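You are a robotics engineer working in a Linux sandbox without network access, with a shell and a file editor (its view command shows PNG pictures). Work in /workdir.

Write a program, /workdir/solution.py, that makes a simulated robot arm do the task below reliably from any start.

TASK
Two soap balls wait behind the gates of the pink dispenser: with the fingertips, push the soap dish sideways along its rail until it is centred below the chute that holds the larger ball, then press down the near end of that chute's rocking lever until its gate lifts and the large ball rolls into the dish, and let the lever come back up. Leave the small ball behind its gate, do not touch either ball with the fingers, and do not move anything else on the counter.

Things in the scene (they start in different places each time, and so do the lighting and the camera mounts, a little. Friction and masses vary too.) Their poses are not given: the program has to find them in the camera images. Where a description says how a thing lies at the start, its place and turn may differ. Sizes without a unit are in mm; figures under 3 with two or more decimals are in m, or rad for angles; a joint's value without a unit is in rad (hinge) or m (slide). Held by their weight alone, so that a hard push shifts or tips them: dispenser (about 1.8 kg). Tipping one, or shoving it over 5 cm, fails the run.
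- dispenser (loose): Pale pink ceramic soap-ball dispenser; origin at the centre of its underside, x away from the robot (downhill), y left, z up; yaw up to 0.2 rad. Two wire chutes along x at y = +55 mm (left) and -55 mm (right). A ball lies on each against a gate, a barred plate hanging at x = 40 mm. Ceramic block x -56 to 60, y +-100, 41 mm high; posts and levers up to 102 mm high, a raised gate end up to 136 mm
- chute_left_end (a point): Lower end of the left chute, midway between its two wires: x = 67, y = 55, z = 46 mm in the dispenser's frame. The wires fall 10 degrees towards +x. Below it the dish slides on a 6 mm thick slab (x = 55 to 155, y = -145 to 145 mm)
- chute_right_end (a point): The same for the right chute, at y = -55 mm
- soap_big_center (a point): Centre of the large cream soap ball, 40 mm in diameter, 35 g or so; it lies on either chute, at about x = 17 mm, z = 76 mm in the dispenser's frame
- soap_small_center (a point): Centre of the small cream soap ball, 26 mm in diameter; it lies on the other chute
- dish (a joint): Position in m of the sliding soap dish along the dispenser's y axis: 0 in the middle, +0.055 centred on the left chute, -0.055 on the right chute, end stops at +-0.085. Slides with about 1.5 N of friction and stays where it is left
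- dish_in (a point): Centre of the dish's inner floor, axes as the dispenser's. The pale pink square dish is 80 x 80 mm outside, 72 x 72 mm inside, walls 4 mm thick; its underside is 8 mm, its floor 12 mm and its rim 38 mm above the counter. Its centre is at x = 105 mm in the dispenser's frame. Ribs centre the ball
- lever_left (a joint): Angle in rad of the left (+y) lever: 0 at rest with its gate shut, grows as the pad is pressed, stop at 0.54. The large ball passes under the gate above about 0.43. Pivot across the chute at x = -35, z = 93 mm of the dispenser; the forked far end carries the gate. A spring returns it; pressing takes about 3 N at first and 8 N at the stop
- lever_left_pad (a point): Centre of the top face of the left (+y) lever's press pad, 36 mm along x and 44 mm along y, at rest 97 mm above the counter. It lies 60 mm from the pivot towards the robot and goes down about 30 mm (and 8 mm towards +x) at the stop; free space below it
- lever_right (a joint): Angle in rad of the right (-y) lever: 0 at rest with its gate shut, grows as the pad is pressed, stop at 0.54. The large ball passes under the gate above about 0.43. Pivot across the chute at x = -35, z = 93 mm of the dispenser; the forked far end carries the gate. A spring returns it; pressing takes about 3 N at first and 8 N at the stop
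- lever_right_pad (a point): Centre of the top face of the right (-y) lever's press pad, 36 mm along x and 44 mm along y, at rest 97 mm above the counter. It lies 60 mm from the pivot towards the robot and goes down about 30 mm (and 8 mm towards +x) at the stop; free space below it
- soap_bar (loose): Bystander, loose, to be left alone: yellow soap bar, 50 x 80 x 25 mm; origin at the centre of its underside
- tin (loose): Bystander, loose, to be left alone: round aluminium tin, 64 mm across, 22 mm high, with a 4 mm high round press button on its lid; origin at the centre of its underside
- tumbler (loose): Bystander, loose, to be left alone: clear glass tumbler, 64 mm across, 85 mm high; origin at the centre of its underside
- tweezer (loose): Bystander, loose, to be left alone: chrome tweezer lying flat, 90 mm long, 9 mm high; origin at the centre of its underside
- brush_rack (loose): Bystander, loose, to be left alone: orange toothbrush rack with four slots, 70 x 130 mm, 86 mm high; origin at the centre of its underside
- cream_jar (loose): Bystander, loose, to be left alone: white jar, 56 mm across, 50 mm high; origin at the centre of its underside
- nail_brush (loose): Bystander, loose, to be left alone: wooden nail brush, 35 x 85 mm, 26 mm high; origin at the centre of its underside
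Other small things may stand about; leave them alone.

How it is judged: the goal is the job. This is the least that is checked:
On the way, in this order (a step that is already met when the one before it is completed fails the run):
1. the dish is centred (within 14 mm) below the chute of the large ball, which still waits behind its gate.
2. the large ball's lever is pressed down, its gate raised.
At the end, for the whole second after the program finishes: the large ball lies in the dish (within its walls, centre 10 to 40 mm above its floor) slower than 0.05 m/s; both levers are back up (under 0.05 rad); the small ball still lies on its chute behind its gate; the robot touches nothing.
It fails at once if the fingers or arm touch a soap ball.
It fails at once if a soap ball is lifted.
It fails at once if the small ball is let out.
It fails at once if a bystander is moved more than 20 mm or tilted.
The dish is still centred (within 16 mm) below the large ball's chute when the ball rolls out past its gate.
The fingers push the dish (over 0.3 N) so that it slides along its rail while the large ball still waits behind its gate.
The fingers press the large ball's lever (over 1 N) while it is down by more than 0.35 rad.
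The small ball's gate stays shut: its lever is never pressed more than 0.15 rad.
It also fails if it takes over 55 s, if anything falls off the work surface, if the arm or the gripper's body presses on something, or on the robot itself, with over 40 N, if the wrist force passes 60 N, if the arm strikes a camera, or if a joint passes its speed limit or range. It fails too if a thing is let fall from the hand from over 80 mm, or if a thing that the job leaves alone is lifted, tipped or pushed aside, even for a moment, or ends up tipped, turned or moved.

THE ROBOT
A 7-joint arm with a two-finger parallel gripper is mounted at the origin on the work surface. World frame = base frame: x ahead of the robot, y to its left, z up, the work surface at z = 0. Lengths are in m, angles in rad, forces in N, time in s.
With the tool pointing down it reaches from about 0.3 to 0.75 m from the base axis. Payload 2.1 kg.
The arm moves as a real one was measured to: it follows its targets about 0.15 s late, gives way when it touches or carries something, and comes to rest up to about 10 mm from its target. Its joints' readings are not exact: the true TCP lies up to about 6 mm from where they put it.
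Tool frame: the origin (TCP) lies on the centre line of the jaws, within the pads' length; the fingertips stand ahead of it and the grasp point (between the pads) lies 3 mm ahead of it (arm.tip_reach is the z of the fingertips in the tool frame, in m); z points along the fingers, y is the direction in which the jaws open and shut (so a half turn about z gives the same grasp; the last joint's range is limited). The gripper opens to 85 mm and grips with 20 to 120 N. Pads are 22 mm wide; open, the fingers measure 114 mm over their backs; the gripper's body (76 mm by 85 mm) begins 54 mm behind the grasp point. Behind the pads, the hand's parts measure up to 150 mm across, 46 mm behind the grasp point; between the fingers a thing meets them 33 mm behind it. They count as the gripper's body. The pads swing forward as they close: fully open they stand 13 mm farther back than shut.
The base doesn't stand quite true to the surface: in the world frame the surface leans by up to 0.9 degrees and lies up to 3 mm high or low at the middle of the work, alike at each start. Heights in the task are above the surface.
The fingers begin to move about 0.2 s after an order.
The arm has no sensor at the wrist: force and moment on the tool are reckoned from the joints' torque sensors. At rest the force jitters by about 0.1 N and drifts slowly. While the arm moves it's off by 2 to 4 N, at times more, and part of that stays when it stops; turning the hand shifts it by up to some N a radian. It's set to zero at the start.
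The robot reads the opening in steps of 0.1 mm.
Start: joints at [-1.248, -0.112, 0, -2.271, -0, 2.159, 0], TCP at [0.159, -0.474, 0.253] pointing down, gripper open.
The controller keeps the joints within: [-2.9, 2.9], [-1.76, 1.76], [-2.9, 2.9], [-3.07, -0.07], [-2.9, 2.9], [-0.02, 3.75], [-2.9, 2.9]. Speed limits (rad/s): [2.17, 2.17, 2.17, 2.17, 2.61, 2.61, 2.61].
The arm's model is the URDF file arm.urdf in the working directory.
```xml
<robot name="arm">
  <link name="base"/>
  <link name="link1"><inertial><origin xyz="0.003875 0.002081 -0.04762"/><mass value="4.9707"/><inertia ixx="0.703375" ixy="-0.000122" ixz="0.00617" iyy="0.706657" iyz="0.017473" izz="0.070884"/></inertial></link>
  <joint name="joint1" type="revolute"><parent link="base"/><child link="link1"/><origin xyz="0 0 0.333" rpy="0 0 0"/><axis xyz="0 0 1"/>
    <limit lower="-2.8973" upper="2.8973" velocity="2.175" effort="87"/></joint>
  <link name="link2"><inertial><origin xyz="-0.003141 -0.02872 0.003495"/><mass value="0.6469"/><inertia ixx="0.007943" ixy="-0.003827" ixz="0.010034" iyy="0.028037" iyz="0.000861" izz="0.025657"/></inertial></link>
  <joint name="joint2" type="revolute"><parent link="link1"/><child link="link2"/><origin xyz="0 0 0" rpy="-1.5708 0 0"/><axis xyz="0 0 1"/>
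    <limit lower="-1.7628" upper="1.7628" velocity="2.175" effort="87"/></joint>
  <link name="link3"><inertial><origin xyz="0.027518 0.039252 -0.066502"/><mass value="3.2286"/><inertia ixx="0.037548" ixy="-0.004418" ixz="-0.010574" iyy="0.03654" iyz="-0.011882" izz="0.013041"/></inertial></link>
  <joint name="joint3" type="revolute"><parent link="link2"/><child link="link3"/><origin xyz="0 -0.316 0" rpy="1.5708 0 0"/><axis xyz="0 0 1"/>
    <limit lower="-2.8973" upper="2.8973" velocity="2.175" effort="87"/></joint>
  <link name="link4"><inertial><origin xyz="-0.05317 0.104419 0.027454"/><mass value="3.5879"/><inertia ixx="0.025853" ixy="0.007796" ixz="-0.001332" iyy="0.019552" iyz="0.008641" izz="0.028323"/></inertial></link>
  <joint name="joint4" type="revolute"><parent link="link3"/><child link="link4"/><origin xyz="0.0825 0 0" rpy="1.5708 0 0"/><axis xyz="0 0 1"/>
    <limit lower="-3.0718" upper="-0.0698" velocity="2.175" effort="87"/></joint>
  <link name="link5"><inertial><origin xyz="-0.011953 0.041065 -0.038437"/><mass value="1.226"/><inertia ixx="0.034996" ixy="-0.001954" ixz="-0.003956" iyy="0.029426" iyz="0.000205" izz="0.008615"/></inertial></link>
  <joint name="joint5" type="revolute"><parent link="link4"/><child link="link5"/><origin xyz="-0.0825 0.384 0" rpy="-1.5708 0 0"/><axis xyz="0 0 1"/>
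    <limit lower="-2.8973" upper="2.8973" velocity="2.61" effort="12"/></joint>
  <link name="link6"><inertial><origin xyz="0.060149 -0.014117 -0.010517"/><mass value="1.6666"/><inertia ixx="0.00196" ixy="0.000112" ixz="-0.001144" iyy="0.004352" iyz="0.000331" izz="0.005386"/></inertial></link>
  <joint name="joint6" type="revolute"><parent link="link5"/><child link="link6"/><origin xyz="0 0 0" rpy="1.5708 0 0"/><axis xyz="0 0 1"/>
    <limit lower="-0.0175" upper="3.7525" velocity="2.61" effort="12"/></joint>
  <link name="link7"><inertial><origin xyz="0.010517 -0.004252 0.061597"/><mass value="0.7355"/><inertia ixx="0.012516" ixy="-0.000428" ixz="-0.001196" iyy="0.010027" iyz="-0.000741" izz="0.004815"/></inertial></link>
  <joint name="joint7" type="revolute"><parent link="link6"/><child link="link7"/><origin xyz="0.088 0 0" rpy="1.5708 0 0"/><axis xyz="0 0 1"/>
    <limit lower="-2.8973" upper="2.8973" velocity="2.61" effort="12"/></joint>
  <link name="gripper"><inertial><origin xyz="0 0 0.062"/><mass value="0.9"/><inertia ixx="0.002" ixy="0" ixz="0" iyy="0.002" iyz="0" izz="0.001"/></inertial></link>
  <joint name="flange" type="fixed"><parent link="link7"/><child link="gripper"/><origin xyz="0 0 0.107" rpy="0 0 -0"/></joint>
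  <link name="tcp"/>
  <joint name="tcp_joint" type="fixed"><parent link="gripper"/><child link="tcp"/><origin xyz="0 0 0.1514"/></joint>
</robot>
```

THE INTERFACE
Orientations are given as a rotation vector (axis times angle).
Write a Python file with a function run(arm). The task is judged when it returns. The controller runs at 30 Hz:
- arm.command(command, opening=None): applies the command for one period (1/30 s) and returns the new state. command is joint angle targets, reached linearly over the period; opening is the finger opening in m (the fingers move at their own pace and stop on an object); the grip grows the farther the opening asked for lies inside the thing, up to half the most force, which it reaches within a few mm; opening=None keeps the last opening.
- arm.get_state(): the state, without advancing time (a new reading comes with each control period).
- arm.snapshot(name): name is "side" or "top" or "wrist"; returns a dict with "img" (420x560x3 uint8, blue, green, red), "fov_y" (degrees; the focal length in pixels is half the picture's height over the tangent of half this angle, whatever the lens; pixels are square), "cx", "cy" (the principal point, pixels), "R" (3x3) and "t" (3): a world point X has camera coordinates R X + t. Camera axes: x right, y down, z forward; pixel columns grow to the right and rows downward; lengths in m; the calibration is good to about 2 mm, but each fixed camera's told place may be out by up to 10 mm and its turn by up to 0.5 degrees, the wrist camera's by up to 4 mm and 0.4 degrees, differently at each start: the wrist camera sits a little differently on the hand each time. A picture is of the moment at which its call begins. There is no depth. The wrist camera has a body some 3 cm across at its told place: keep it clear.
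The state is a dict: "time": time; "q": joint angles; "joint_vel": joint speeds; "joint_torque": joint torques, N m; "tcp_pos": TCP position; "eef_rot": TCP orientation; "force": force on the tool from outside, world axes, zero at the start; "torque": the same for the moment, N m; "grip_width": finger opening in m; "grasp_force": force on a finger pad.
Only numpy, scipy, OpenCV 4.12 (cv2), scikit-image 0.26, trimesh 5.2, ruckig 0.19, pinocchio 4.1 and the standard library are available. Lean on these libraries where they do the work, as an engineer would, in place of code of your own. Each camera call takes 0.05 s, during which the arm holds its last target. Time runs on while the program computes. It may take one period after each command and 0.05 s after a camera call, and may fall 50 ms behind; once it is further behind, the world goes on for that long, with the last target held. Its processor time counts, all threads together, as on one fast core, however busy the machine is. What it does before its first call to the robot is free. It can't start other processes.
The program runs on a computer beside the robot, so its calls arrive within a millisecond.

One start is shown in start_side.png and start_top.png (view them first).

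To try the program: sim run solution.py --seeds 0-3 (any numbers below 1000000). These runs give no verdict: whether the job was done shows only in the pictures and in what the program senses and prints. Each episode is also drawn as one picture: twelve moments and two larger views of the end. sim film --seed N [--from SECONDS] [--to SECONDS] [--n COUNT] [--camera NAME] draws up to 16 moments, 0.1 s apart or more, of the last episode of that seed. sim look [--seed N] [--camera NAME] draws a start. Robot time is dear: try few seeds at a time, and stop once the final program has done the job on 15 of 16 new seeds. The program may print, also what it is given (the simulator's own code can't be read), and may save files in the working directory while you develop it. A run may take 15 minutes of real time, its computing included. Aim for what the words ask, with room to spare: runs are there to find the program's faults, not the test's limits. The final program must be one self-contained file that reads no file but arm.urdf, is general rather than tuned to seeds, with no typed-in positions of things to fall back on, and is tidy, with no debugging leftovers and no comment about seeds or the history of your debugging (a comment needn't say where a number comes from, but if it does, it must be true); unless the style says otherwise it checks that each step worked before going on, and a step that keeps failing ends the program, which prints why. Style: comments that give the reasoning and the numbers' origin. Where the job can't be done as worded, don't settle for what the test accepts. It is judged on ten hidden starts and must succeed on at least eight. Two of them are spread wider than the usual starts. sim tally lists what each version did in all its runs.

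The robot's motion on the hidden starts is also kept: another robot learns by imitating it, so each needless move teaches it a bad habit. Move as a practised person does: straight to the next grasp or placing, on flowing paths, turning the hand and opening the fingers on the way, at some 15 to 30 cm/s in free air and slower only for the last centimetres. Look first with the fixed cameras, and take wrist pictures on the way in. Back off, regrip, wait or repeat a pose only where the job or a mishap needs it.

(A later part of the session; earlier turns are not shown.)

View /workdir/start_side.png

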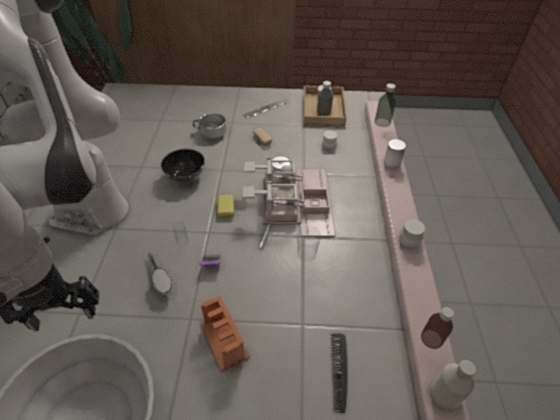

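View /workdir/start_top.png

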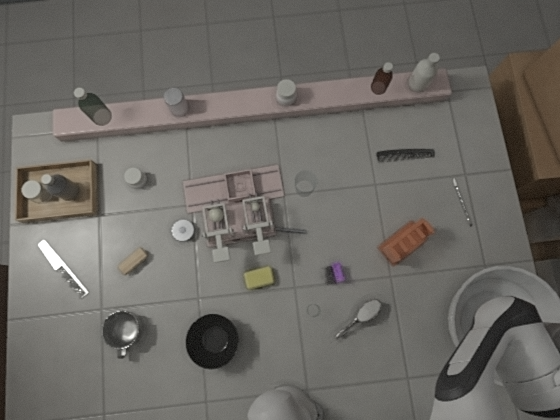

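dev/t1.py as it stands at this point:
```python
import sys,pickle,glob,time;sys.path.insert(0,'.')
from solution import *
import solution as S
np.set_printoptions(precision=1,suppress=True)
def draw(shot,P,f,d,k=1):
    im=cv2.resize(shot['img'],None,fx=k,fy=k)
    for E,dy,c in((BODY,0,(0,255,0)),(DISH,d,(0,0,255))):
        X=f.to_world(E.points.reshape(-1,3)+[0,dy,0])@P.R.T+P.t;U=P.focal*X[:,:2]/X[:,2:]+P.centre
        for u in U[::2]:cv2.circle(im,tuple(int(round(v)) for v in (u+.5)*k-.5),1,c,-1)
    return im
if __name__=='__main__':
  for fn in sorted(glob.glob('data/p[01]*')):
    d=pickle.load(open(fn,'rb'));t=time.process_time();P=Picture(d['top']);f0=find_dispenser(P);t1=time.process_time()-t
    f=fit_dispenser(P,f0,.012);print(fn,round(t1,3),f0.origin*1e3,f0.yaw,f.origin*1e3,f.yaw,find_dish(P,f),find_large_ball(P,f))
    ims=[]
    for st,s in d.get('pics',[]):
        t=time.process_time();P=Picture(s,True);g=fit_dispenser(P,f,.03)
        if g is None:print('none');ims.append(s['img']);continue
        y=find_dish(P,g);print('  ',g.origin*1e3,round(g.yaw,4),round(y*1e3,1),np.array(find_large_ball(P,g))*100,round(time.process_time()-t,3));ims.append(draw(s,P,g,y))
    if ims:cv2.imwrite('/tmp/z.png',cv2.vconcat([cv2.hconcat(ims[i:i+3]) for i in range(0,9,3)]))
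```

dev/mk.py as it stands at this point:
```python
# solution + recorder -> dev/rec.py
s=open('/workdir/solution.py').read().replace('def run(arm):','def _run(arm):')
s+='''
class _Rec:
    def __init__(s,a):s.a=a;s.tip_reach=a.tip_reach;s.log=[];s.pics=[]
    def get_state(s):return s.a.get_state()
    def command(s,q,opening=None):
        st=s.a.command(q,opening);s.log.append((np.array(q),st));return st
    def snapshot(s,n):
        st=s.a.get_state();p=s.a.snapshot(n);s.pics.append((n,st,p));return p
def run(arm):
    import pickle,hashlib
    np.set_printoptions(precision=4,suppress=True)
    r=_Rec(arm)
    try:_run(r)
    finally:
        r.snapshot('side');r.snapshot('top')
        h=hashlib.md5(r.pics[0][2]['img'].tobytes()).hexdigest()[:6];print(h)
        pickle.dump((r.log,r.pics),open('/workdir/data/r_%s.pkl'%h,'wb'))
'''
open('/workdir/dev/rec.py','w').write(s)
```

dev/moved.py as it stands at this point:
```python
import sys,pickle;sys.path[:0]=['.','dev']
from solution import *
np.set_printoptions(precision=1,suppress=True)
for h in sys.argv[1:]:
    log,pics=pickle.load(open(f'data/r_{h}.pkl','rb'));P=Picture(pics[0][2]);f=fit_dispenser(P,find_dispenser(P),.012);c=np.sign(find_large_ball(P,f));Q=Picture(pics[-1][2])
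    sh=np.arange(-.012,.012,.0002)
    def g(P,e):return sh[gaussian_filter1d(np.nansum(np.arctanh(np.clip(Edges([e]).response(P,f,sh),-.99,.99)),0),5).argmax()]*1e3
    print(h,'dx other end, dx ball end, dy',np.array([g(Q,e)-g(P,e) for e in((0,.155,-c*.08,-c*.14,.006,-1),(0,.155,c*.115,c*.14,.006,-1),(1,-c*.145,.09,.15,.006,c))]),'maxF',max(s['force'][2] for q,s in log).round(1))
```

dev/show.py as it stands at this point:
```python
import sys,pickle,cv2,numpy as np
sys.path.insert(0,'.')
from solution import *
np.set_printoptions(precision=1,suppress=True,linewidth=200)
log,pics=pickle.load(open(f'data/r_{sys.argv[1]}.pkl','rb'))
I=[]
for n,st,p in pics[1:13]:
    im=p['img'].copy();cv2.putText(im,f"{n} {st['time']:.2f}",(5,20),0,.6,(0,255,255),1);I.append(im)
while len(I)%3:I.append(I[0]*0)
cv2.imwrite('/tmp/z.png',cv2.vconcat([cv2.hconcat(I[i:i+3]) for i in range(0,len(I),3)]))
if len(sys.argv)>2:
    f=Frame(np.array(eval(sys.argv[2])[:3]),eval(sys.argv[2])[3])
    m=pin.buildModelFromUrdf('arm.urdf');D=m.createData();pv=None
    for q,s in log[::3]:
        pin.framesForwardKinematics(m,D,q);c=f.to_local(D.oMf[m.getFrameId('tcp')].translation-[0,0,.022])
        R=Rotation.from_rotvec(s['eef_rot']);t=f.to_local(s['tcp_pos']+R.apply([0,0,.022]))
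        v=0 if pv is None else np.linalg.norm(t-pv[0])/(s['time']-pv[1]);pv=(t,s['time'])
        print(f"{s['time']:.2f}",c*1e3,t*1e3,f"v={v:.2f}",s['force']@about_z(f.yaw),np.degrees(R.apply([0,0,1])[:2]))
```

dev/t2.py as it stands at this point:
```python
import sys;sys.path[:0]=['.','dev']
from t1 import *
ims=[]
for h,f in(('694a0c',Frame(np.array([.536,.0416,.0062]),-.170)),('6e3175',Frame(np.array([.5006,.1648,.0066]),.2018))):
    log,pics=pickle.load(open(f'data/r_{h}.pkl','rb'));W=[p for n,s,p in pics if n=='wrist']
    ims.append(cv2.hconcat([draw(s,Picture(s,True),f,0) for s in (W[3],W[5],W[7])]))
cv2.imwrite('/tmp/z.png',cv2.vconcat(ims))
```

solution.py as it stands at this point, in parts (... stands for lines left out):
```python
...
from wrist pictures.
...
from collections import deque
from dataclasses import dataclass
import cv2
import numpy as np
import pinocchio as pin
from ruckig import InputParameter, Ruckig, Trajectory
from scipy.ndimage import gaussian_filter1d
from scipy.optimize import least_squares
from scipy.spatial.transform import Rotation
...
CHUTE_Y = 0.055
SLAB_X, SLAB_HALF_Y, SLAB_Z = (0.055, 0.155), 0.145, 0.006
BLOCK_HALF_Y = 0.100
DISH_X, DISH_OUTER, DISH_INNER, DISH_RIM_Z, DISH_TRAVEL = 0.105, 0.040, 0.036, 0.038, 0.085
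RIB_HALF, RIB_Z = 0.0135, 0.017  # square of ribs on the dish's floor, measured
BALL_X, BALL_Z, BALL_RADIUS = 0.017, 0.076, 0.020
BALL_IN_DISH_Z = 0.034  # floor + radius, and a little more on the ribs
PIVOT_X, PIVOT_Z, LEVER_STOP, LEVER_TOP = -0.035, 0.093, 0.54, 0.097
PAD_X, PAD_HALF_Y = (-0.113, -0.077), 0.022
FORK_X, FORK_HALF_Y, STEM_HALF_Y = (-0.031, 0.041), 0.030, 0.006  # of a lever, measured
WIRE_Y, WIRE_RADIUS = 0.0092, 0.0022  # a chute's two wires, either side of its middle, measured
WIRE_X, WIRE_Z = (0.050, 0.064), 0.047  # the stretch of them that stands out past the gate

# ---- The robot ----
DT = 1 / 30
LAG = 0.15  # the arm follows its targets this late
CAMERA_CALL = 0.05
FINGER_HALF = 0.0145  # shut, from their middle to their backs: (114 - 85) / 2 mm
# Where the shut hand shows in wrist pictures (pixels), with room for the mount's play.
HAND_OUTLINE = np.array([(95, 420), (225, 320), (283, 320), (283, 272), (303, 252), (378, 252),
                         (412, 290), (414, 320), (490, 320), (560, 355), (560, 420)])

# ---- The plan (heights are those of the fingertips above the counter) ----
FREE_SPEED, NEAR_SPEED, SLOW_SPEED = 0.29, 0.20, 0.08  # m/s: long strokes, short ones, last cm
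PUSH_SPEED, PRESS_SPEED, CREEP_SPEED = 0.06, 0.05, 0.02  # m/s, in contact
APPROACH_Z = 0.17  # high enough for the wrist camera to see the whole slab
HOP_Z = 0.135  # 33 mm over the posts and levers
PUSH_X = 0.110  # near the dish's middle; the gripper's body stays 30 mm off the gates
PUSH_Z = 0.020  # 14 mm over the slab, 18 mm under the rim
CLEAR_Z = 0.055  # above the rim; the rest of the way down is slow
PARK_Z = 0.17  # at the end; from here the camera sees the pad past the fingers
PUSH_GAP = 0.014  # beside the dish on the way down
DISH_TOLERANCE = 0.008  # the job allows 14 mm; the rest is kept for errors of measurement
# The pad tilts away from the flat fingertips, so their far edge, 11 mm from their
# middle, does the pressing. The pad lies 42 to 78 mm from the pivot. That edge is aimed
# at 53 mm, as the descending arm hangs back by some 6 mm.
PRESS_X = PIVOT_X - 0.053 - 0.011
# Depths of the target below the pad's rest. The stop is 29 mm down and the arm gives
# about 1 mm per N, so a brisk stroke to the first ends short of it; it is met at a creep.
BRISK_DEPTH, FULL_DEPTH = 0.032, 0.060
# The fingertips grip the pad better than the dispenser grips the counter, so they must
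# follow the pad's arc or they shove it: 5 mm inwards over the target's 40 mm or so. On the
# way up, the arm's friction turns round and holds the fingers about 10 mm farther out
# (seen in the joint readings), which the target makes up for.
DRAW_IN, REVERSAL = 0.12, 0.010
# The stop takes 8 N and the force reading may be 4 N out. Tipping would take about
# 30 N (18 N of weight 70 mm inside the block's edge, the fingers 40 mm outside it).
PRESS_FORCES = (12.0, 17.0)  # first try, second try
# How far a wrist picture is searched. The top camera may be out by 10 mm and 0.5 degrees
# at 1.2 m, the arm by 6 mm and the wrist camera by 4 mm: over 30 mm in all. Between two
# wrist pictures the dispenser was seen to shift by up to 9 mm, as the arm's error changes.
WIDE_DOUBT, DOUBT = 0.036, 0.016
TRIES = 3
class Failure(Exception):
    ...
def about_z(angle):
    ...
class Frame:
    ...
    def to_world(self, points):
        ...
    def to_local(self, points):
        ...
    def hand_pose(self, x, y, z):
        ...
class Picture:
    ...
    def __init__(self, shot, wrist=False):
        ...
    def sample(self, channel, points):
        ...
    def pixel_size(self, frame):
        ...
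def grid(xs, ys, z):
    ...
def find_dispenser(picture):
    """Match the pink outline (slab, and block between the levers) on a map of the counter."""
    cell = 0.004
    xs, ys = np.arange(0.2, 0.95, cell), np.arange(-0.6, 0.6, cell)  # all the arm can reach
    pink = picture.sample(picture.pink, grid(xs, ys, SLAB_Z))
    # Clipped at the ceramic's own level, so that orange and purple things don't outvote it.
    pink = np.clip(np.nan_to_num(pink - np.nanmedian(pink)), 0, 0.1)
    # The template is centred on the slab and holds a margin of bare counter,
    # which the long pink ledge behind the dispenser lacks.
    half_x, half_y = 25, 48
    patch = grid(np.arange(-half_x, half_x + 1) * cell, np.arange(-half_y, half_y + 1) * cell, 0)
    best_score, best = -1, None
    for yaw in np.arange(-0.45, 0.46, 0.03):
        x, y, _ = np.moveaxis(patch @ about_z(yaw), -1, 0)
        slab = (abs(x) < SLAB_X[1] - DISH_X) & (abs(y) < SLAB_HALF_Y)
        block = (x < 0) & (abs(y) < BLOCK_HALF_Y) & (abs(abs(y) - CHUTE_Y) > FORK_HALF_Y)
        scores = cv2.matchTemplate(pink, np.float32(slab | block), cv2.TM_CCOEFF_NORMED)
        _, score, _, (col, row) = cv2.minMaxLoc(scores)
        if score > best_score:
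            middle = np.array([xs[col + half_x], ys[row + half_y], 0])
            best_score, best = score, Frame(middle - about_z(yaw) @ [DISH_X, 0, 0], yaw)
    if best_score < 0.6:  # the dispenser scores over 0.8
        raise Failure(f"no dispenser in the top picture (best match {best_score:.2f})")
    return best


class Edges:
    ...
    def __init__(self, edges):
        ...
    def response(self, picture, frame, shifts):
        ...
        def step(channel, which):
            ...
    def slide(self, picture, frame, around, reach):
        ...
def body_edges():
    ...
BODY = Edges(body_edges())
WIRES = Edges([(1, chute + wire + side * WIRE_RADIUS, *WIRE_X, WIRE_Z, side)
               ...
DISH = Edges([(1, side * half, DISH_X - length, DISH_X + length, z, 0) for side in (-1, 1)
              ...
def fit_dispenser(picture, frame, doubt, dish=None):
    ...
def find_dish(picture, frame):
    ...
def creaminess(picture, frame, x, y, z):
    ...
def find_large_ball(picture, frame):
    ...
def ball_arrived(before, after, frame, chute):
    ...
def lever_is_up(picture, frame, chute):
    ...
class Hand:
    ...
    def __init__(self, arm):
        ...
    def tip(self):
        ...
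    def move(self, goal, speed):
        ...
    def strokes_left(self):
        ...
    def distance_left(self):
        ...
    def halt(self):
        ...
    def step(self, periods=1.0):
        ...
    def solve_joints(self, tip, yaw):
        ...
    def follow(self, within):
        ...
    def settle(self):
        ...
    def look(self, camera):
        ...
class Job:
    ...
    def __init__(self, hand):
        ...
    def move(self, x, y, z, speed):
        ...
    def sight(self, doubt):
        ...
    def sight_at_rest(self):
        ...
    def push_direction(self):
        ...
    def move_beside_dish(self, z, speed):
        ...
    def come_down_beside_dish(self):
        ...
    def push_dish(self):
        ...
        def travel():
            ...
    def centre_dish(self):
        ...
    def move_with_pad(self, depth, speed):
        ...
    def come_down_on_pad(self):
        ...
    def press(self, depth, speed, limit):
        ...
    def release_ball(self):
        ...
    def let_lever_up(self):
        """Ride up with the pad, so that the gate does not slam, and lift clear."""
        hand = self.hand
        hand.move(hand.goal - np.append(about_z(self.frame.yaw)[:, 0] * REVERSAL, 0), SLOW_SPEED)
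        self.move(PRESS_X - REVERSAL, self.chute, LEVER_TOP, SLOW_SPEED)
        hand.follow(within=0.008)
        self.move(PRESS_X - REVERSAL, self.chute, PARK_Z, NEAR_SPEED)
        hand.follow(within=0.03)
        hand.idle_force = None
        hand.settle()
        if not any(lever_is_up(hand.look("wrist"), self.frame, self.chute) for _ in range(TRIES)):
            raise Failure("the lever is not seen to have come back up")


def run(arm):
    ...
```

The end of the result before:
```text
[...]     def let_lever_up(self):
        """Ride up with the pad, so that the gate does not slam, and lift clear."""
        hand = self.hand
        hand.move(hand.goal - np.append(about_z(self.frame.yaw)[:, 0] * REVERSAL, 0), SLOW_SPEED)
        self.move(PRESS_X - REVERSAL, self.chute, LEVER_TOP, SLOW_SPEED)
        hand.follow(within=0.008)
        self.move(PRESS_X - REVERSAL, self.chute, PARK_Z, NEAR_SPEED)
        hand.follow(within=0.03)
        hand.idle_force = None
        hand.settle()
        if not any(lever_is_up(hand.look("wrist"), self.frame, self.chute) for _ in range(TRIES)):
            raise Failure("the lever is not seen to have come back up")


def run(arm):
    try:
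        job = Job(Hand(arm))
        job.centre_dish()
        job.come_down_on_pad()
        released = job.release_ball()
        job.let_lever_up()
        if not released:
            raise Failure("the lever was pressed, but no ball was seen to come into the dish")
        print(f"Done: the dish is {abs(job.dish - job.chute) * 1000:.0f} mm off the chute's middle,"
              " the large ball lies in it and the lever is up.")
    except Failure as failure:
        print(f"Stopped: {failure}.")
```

```bash
cd /workdir; python3 - <<'E'
s=open('solution.py').read()
def rep(a,b):
    global s
    assert s.count(a)==1,(a,s.count(a));s=s.replace(a,b)
rep("PIVOT_X, PIVOT_Z, LEVER_STOP, LEVER_TOP = -0.035, 0.093, 0.54, 0.097","PIVOT_X, LEVER_TOP = -0.035, 0.097")
rep("to see the whole slab","to see the dish and its surroundings")
rep("Tipping would take about\n# 30 N (18 N of weight 70 mm inside the block's edge, the fingers 40 mm outside it).","Tipping would take an estimated\n# 30 N (18 N of weight some 70 mm inside the block's edge, the fingers 40 mm outside it).")
rep("the dispenser scores over 0.8","the dispenser scores about 0.85")
rep("        hand.move(hand.goal - np.append(","        # The reversal is a stroke of its own, so that it is done before the pad starts to rise.\n        hand.move(hand.goal - np.append(")
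rep("so that it is done before the pad starts to rise","so that it comes early in the rise")
rep("# Depths of the target below the pad's rest. The stop is 29 mm down and the arm gives\n# about 1 mm per N, so a brisk stroke to the first ends short of it; it is met at a creep.","# Depths of the target below the pad's rest. The stop is about 30 mm down and the arm gives\n# about 1 mm per N, so the brisk stroke ends short of the stop, which is then met at a creep.")
open('solution.py','w').write(s)
E
cat > dev/margin.py <<'E'
import sys;sys.path[:0]=['.','dev']
from t1 import *
def m(P,f):
    sh=np.arange(-.09,.09,.0007);s=np.nan_to_num(DISH.response(P,f,sh),nan=.15).mean(0);i=s.argmax();return f"{sh[i]*1e3:6.1f} {s[i]:.2f}/{s[abs(sh-sh[i])>.008].max():.2f}"
for fn in sorted(glob.glob('data/r_*')):
    log,pics=pickle.load(open(fn,'rb'));W=[Picture(p,True) for n,s,p in pics if n=='wrist']
    P=Picture(pics[0][2]);f=fit_dispenser(P,find_dispenser(P),.012);d=find_dish(P,f);c=find_large_ball(P,f);o=[m(P,f)];f.origin[2]=0
    g=fit_dispenser(W[1],f,.036,d);o.append(m(W[1],g));k=W[4 if '694a' in fn else 3];g=fit_dispenser(k,g,.016,c);o.append(m(k,g));print(fn,*o,sep=' | ')
E
python3 dev/margin.py
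```

```text
data/r_24bbee.pkl |  -24.9 0.71/0.38 |  -21.4 0.93/0.45 |  -53.6 0.90/0.42
data/r_50e9aa.pkl |  -15.1 0.80/0.52 |  -12.3 0.88/0.55 |  -52.9 0.90/0.42
data/r_6877eb.pkl |  -14.4 0.87/0.57 |  -12.3 0.87/0.52 |   57.7 0.74/0.55
data/r_694a0c.pkl |  -23.5 0.47/0.31 |  -24.2 0.91/0.60 |  -53.6 0.71/0.49
data/r_6e3175.pkl |    1.0 0.55/0.48 |    2.4 0.73/0.40 |   54.2 0.70/0.29
data/r_87c119.pkl |  -17.2 0.84/0.46 |  -16.5 0.88/0.45 |   54.9 0.75/0.41
data/r_8f1155.pkl |   15.0 0.35/0.21 |    8.0 0.83/0.57 |  -55.7 0.81/0.56
data/r_a57310.pkl |  -24.2 0.79/0.45 |  -23.5 0.76/0.46 |   57.7 0.78/0.49
data/r_c6abb6.pkl |   -1.8 0.80/0.39 |    1.0 0.83/0.42 |   56.3 0.76/0.39
```

```bash
cd /workdir; sim run solution.py --seeds 2000-2007
```

```text
seed 2000: ran (12.25 s)
  peaks (forces smoothed over 0.04 s; joint_speed as a share of its limit): {'wrist_N': 15.77, 'joint_speed': 0.5}
  printed:
    Done: the dish is 1 mm off the chute's middle, the large ball lies in it and the lever is up.
seed 2001: ran (12.15 s)
  peaks (forces smoothed over 0.04 s; joint_speed as a share of its limit): {'wrist_N': 15.25, 'joint_speed': 0.59}
  printed:
    Done: the dish is 0 mm off the chute's middle, the large ball lies in it and the lever is up.
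seed 2002: ran (12.55 s)
  peaks (forces smoothed over 0.04 s; joint_speed as a share of its limit): {'wrist_N': 21.08, 'joint_speed': 0.47}
  printed:
    Done: the dish is 1 mm off the chute's middle, the large ball lies in it and the lever is up.
seed 2003: ran (11.75 s)
  peaks (forces smoothed over 0.04 s; joint_speed as a share of its limit): {'wrist_N': 15.39, 'joint_speed': 0.5}
  printed:
    Done: the dish is 2 mm off the chute's middle, the large ball lies in it and the lever is up.
seed 2004: ran (11.48 s)
  peaks (forces smoothed over 0.04 s; joint_speed as a share of its limit): {'wrist_N': 15.41, 'joint_speed': 0.49}
  printed:
    Done: the dish is 1 mm off the chute's middle, the large ball lies in it and the lever is up.
seed 2005: ran (12.25 s)
  peaks (forces smoothed over 0.04 s; joint_speed as a share of its limit): {'wrist_N': 15.71, 'joint_speed': 0.5}
  printed:
    Done: the dish is 1 mm off the chute's middle, the large ball lies in it and the lever is up.
seed 2006: ran (12.08 s)
  peaks (forces smoothed over 0.04 s; joint_speed as a share of its limit): {'wrist_N': 15.17, 'joint_speed': 0.52}
  printed:
    Done: the dish is 1 mm off the chute's middle, the large ball lies in it and the lever is up.
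seed 2007: ran (11.88 s)
  peaks (forces smoothed over 0.04 s; joint_speed as a share of its limit): {'wrist_N': 15.32, 'joint_speed': 0.5}
  printed:
    Done: the dish is 0 mm off the chute's middle, the large ball lies in it and the lever is up.
seed 2000 drawn, picture: /workdir/pics/film_28_2000.png
seed 2001 drawn, picture: /workdir/pics/film_28_2001.png
seed 2002 drawn, picture: /workdir/pics/film_28_2002.png
seed 2003 drawn, picture: /workdir/pics/film_28_2003.png
seed 2004 drawn, picture: /workdir/pics/film_28_2004.png
seed 2005 drawn, picture: /workdir/pics/film_28_2005.png
seed 2006 drawn, picture: /workdir/pics/film_28_2006.png
seed 2007 drawn, picture: /workdir/pics/film_28_2007.png
8 run
```

```bash
cd /workdir; cat > dev/ends.py <<'E'
import sys,glob,cv2
T=[]
for s in range(int(sys.argv[1]),int(sys.argv[2])+1):
    im=cv2.imread(sorted(glob.glob(f'pics/film_*_{s}.png'))[-1])
    a=cv2.resize(im[:225,:300][40:190,80:260],(360,300),interpolation=cv2.INTER_CUBIC);b=cv2.resize(im[450:675,900:1200][40:190,80:260],(360,300),interpolation=cv2.INTER_CUBIC)
    c=cv2.resize(im[675+100:675+340,600+150:600+438],(360,300),interpolation=cv2.INTER_CUBIC);cv2.putText(a,str(s),(5,20),0,.7,(0,255,255),2)
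    T.append(cv2.hconcat([a,b,c]))
cv2.imwrite('/tmp/z.png',cv2.vconcat([cv2.hconcat(T[i:i+2]) for i in range(0,len(T),2)]))
E
python3 dev/ends.py 2000 2007; sim film --seed 2002 --from 8.0 --to 10.4 --n 16 --camera wrist
```

View /tmp/z.png

```text
picture: /workdir/pics/part_1_2002.png
```

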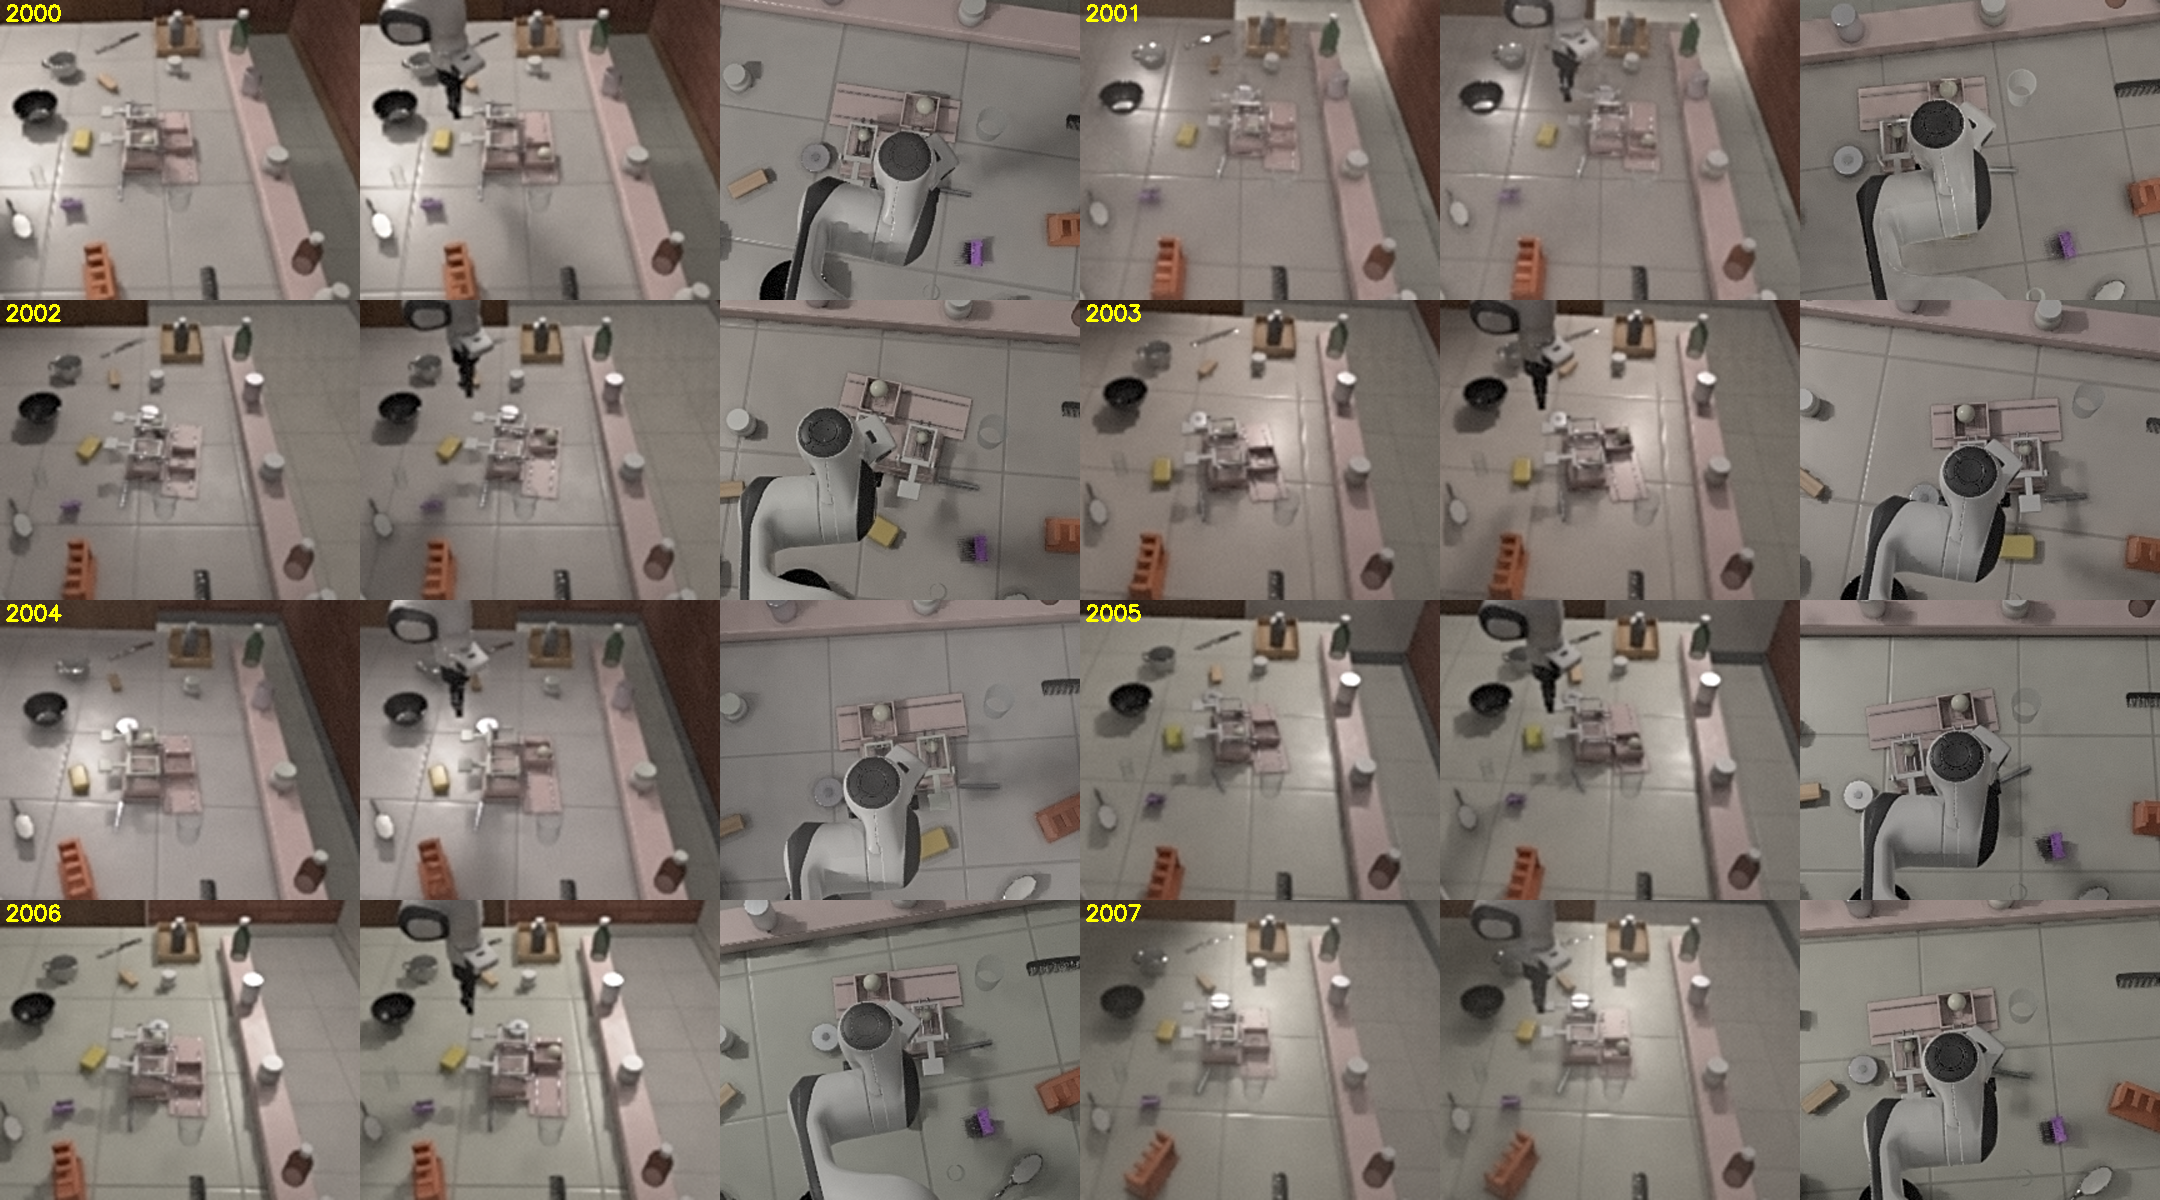

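```bash
cd /workdir; python3 dev/mk.py; sim run dev/rec.py --seeds 2002 > /tmp/o.txt; h=$(grep -E '^    [0-9a-f]{6}$' /tmp/o.txt); python3 dev/moved.py $h; python3 - $h <<'E'
import sys,pickle;sys.path[:0]=['.','dev']
from solution import *
np.set_printoptions(precision=4,suppress=True)
log,pics=pickle.load(open(f'data/r_{sys.argv[1]}.pkl','rb'));W=[Picture(p,True) for n,s,p in pics if n=='wrist']
P=Picture(pics[0][2]);f=fit_dispenser(P,find_dispenser(P),.012);d=find_dish(P,f);f.origin[2]=0
for i,db,dd in((0,.036,d),(1,.016,d),(3,.016,.055),(4,.016,.055)):f=fit_dispenser(W[i],f,db,dd) or f;print(f)
open('/tmp/f','w').write(str([*map(float,f.origin),float(f.yaw)]))
E
python3 dev/show.py $h "$(cat /tmp/f)" | tail -42
```

View /workdir/pics/part_1_2002.png

```text
cd03b6 dx other end, dx ball end, dy [ 0.  -0.6  0. ] maxF 20.8
Frame(origin=array([0.5572, 0.0089, 0.0008]), yaw=np.float64(-0.14651657939297794))
Frame(origin=array([0.5557, 0.0073, 0.003 ]), yaw=np.float64(-0.12639428455297336))
Frame(origin=array([0.5574, 0.0082, 0.0046]), yaw=np.float64(-0.12253246387676872))
Frame(origin=array([0.5578, 0.0119, 0.0049]), yaw=np.float64(-0.1260364844487467))
6.93 [-88.5  47.3 133.7] [-46.7  39.8 129.1] v=0.31 [-0.1  0.3 -1. ] [-3.  -0.3]
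7.08 [-100.1   53.2  129.6] [-83.   47.7 129.5] v=0.25 [2.4 0.  1.9] [-2.8 -0.4]
7.18 [-101.9   54.7  121.6] [-97.8  51.3 129.2] v=0.15 [1.2 0.4 1.8] [-2.3 -0.4]
7.28 [-100.9   54.8  113.1] [-105.    53.3  125.3] v=0.08 [1.5 1.6 3.2] [-1.9 -0.3]
7.38 [-99.3  55.2 107.7] [-107.3   52.9  118.8] v=0.07 [ 1.2 -1.2  1.9] [-1.5 -0.3]
7.48 [-97.2  55.7 102.3] [-107.    52.9  112.7] v=0.06 [-0.2 -1.   0.9] [-1.3 -0.2]
7.58 [-95.4  56.2  97.2] [-105.3   53.4  107.3] v=0.06 [-0.5 -0.5  1.3] [-1.1 -0.2]
7.68 [-95.5  55.6  94.5] [-104.    53.7  101.7] v=0.06 [ 0.3 -0.5 -1. ] [-1.1 -0.2]
7.78 [-95.2  55.1  89.8] [-103.4   53.7   97. ] v=0.05 [ 0.5 -0.8 -1. ] [-1.1 -0.2]
7.88 [-95.   54.5  84.8] [-103.2   53.6   93.9] v=0.03 [-1.  -0.2  1.2] [-1.1 -0.2]
7.98 [-95.1  54.2  79.9] [-103.3   53.6   91.8] v=0.02 [-1.   0.9  2.5] [-1.2 -0.2]
8.08 [-95.1  54.   74.9] [-103.2   53.7   88.5] v=0.03 [-0.4  1.3  3.8] [-1.2 -0.2]
8.18 [-95.1  53.9  69.9] [-102.8   53.8   83.9] v=0.05 [-1.3  1.4  4.1] [-1.2 -0.2]
8.28 [-95.2  53.6  65.6] [-102.   54.   79.] v=0.05 [-0.4 -0.1  5.1] [-1.2 -0.2]
8.38 [-95.3  53.3  63.7] [-101.    54.1   74.6] v=0.05 [0.4 0.3 5.3] [-1.  -0.1]
8.48 [-95.3  52.9  61.7] [-100.1   54.2   71.5] v=0.03 [-0.1 -0.4  5.8] [-0.9 -0.1]
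8.58 [-95.6  52.4  59.7] [-99.6  54.2  70.1] v=0.02 [-0.5 -0.1  6.7] [-0.8 -0.1]
8.68 [-95.9  52.   57.7] [-99.3  54.2  69.1] v=0.01 [-0.6  0.1  6.6] [-0.8 -0.1]
8.78 [-96.1  51.6  55.7] [-98.9  54.2  68. ] v=0.01 [-0.1  0.2  7.1] [-0.7 -0.1]
8.88 [-96.2  51.3  53.8] [-98.4  54.2  66.6] v=0.02 [0.5 0.5 6.8] [-0.6 -0.1]
8.98 [-96.3  51.1  51.8] [-97.8  54.3  65.1] v=0.02 [0.3 0.9 7.3] [-0.5 -0. ]
9.08 [-96.3  50.9  49.8] [-97.1  54.3  63.6] v=0.02 [0.1 1.5 7.5] [-0.3 -0. ]
9.18 [-96.4  50.9  47.8] [-96.5  54.4  62.2] v=0.02 [-1.3  1.1 13.5] [-0.2 -0. ]
9.28 [-97.1  50.7  45.8] [-96.5  54.4  62.2] v=0.00 [-2.2  0.7 14.4] [-0.2 -0. ]
9.38 [-97.7  50.4  43.8] [-96.5  54.4  62. ] v=0.00 [-1.7  0.8 15.9] [-0.2 -0. ]
9.53 [-98.7  50.2  43.9] [-96.5  54.4  61.8] v=0.00 [-3.1  0.5 19.6] [-0.1  0. ]
9.63 [-101.9   49.9   45.8] [-96.5  54.4  61.8] v=0.00 [-2.9  0.6 20. ] [-0.1  0. ]
9.73 [-108.5   49.7   52.3] [-96.6  54.3  61.8] v=0.00 [-1.3  1.2 18.9] [-0.1  0. ]
9.83 [-112.7   49.8   60.3] [-97.3  54.1  62.2] v=0.01 [3.6 0.9 9.7] [0.1 0. ]
9.93 [-113.4   49.6   68.2] [-101.5   52.9   61.9] v=0.04 [3.8 1.7 7.2] [-0.1  0. ]
10.03 [-113.8   49.6   76.1] [-103.4   52.4   65.4] v=0.04 [1.  1.8 4.1] [0.2 0.1]
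10.13 [-114.9   49.6   84.1] [-105.3   52.4   70.9] v=0.06 [0.4 2.9 2.5] [0.5 0.1]
10.23 [-116.3   49.8   91.8] [-107.1   52.2   78.1] v=0.07 [-0.9  1.2  1.9] [0.6 0.1]
10.33 [-117.3   49.8   97.9] [-108.3   52.    86.1] v=0.08 [-0.   1.5  2. ] [0.6 0.1]
10.43 [-117.7   49.7  106.9] [-108.6   51.9   93.7] v=0.08 [2.1 0.6 2.4] [0.7 0.1]
10.53 [-117.6   49.3  122.7] [-109.8   51.6   99.8] v=0.06 [ 1.6  0.6 -0.3] [0.7 0.1]
10.63 [-117.6   48.9  141.2] [-111.2   51.1  107.7] v=0.08 [ 1.  -0.9 -2.8] [0.5 0.1]
10.73 [-117.6   48.9  158. ] [-110.6   51.3  123.1] v=0.15 [ 2.2  0.7 -2.9] [0.6 0.1]
10.83 [-117.4   49.3  168.4] [-109.7   51.5  143.6] v=0.21 [ 1.3 -1.6 -1.2] [0.8 0.1]
10.93 [-117.3   50.1  172. ] [-110.4   51.3  161.6] v=0.18 [ 0.9  1.  -0.6] [1.  0.1]
11.03 [-116.7   51.1  172.2] [-112.5   50.6  171. ] v=0.10 [ 1.2  0.7 -0.2] [1.  0.1]
11.13 [-115.7   52.2  171.7] [-113.6   50.3  172.5] v=0.02 [ 2.3  0.7 -1. ] [0.9 0.1]
```

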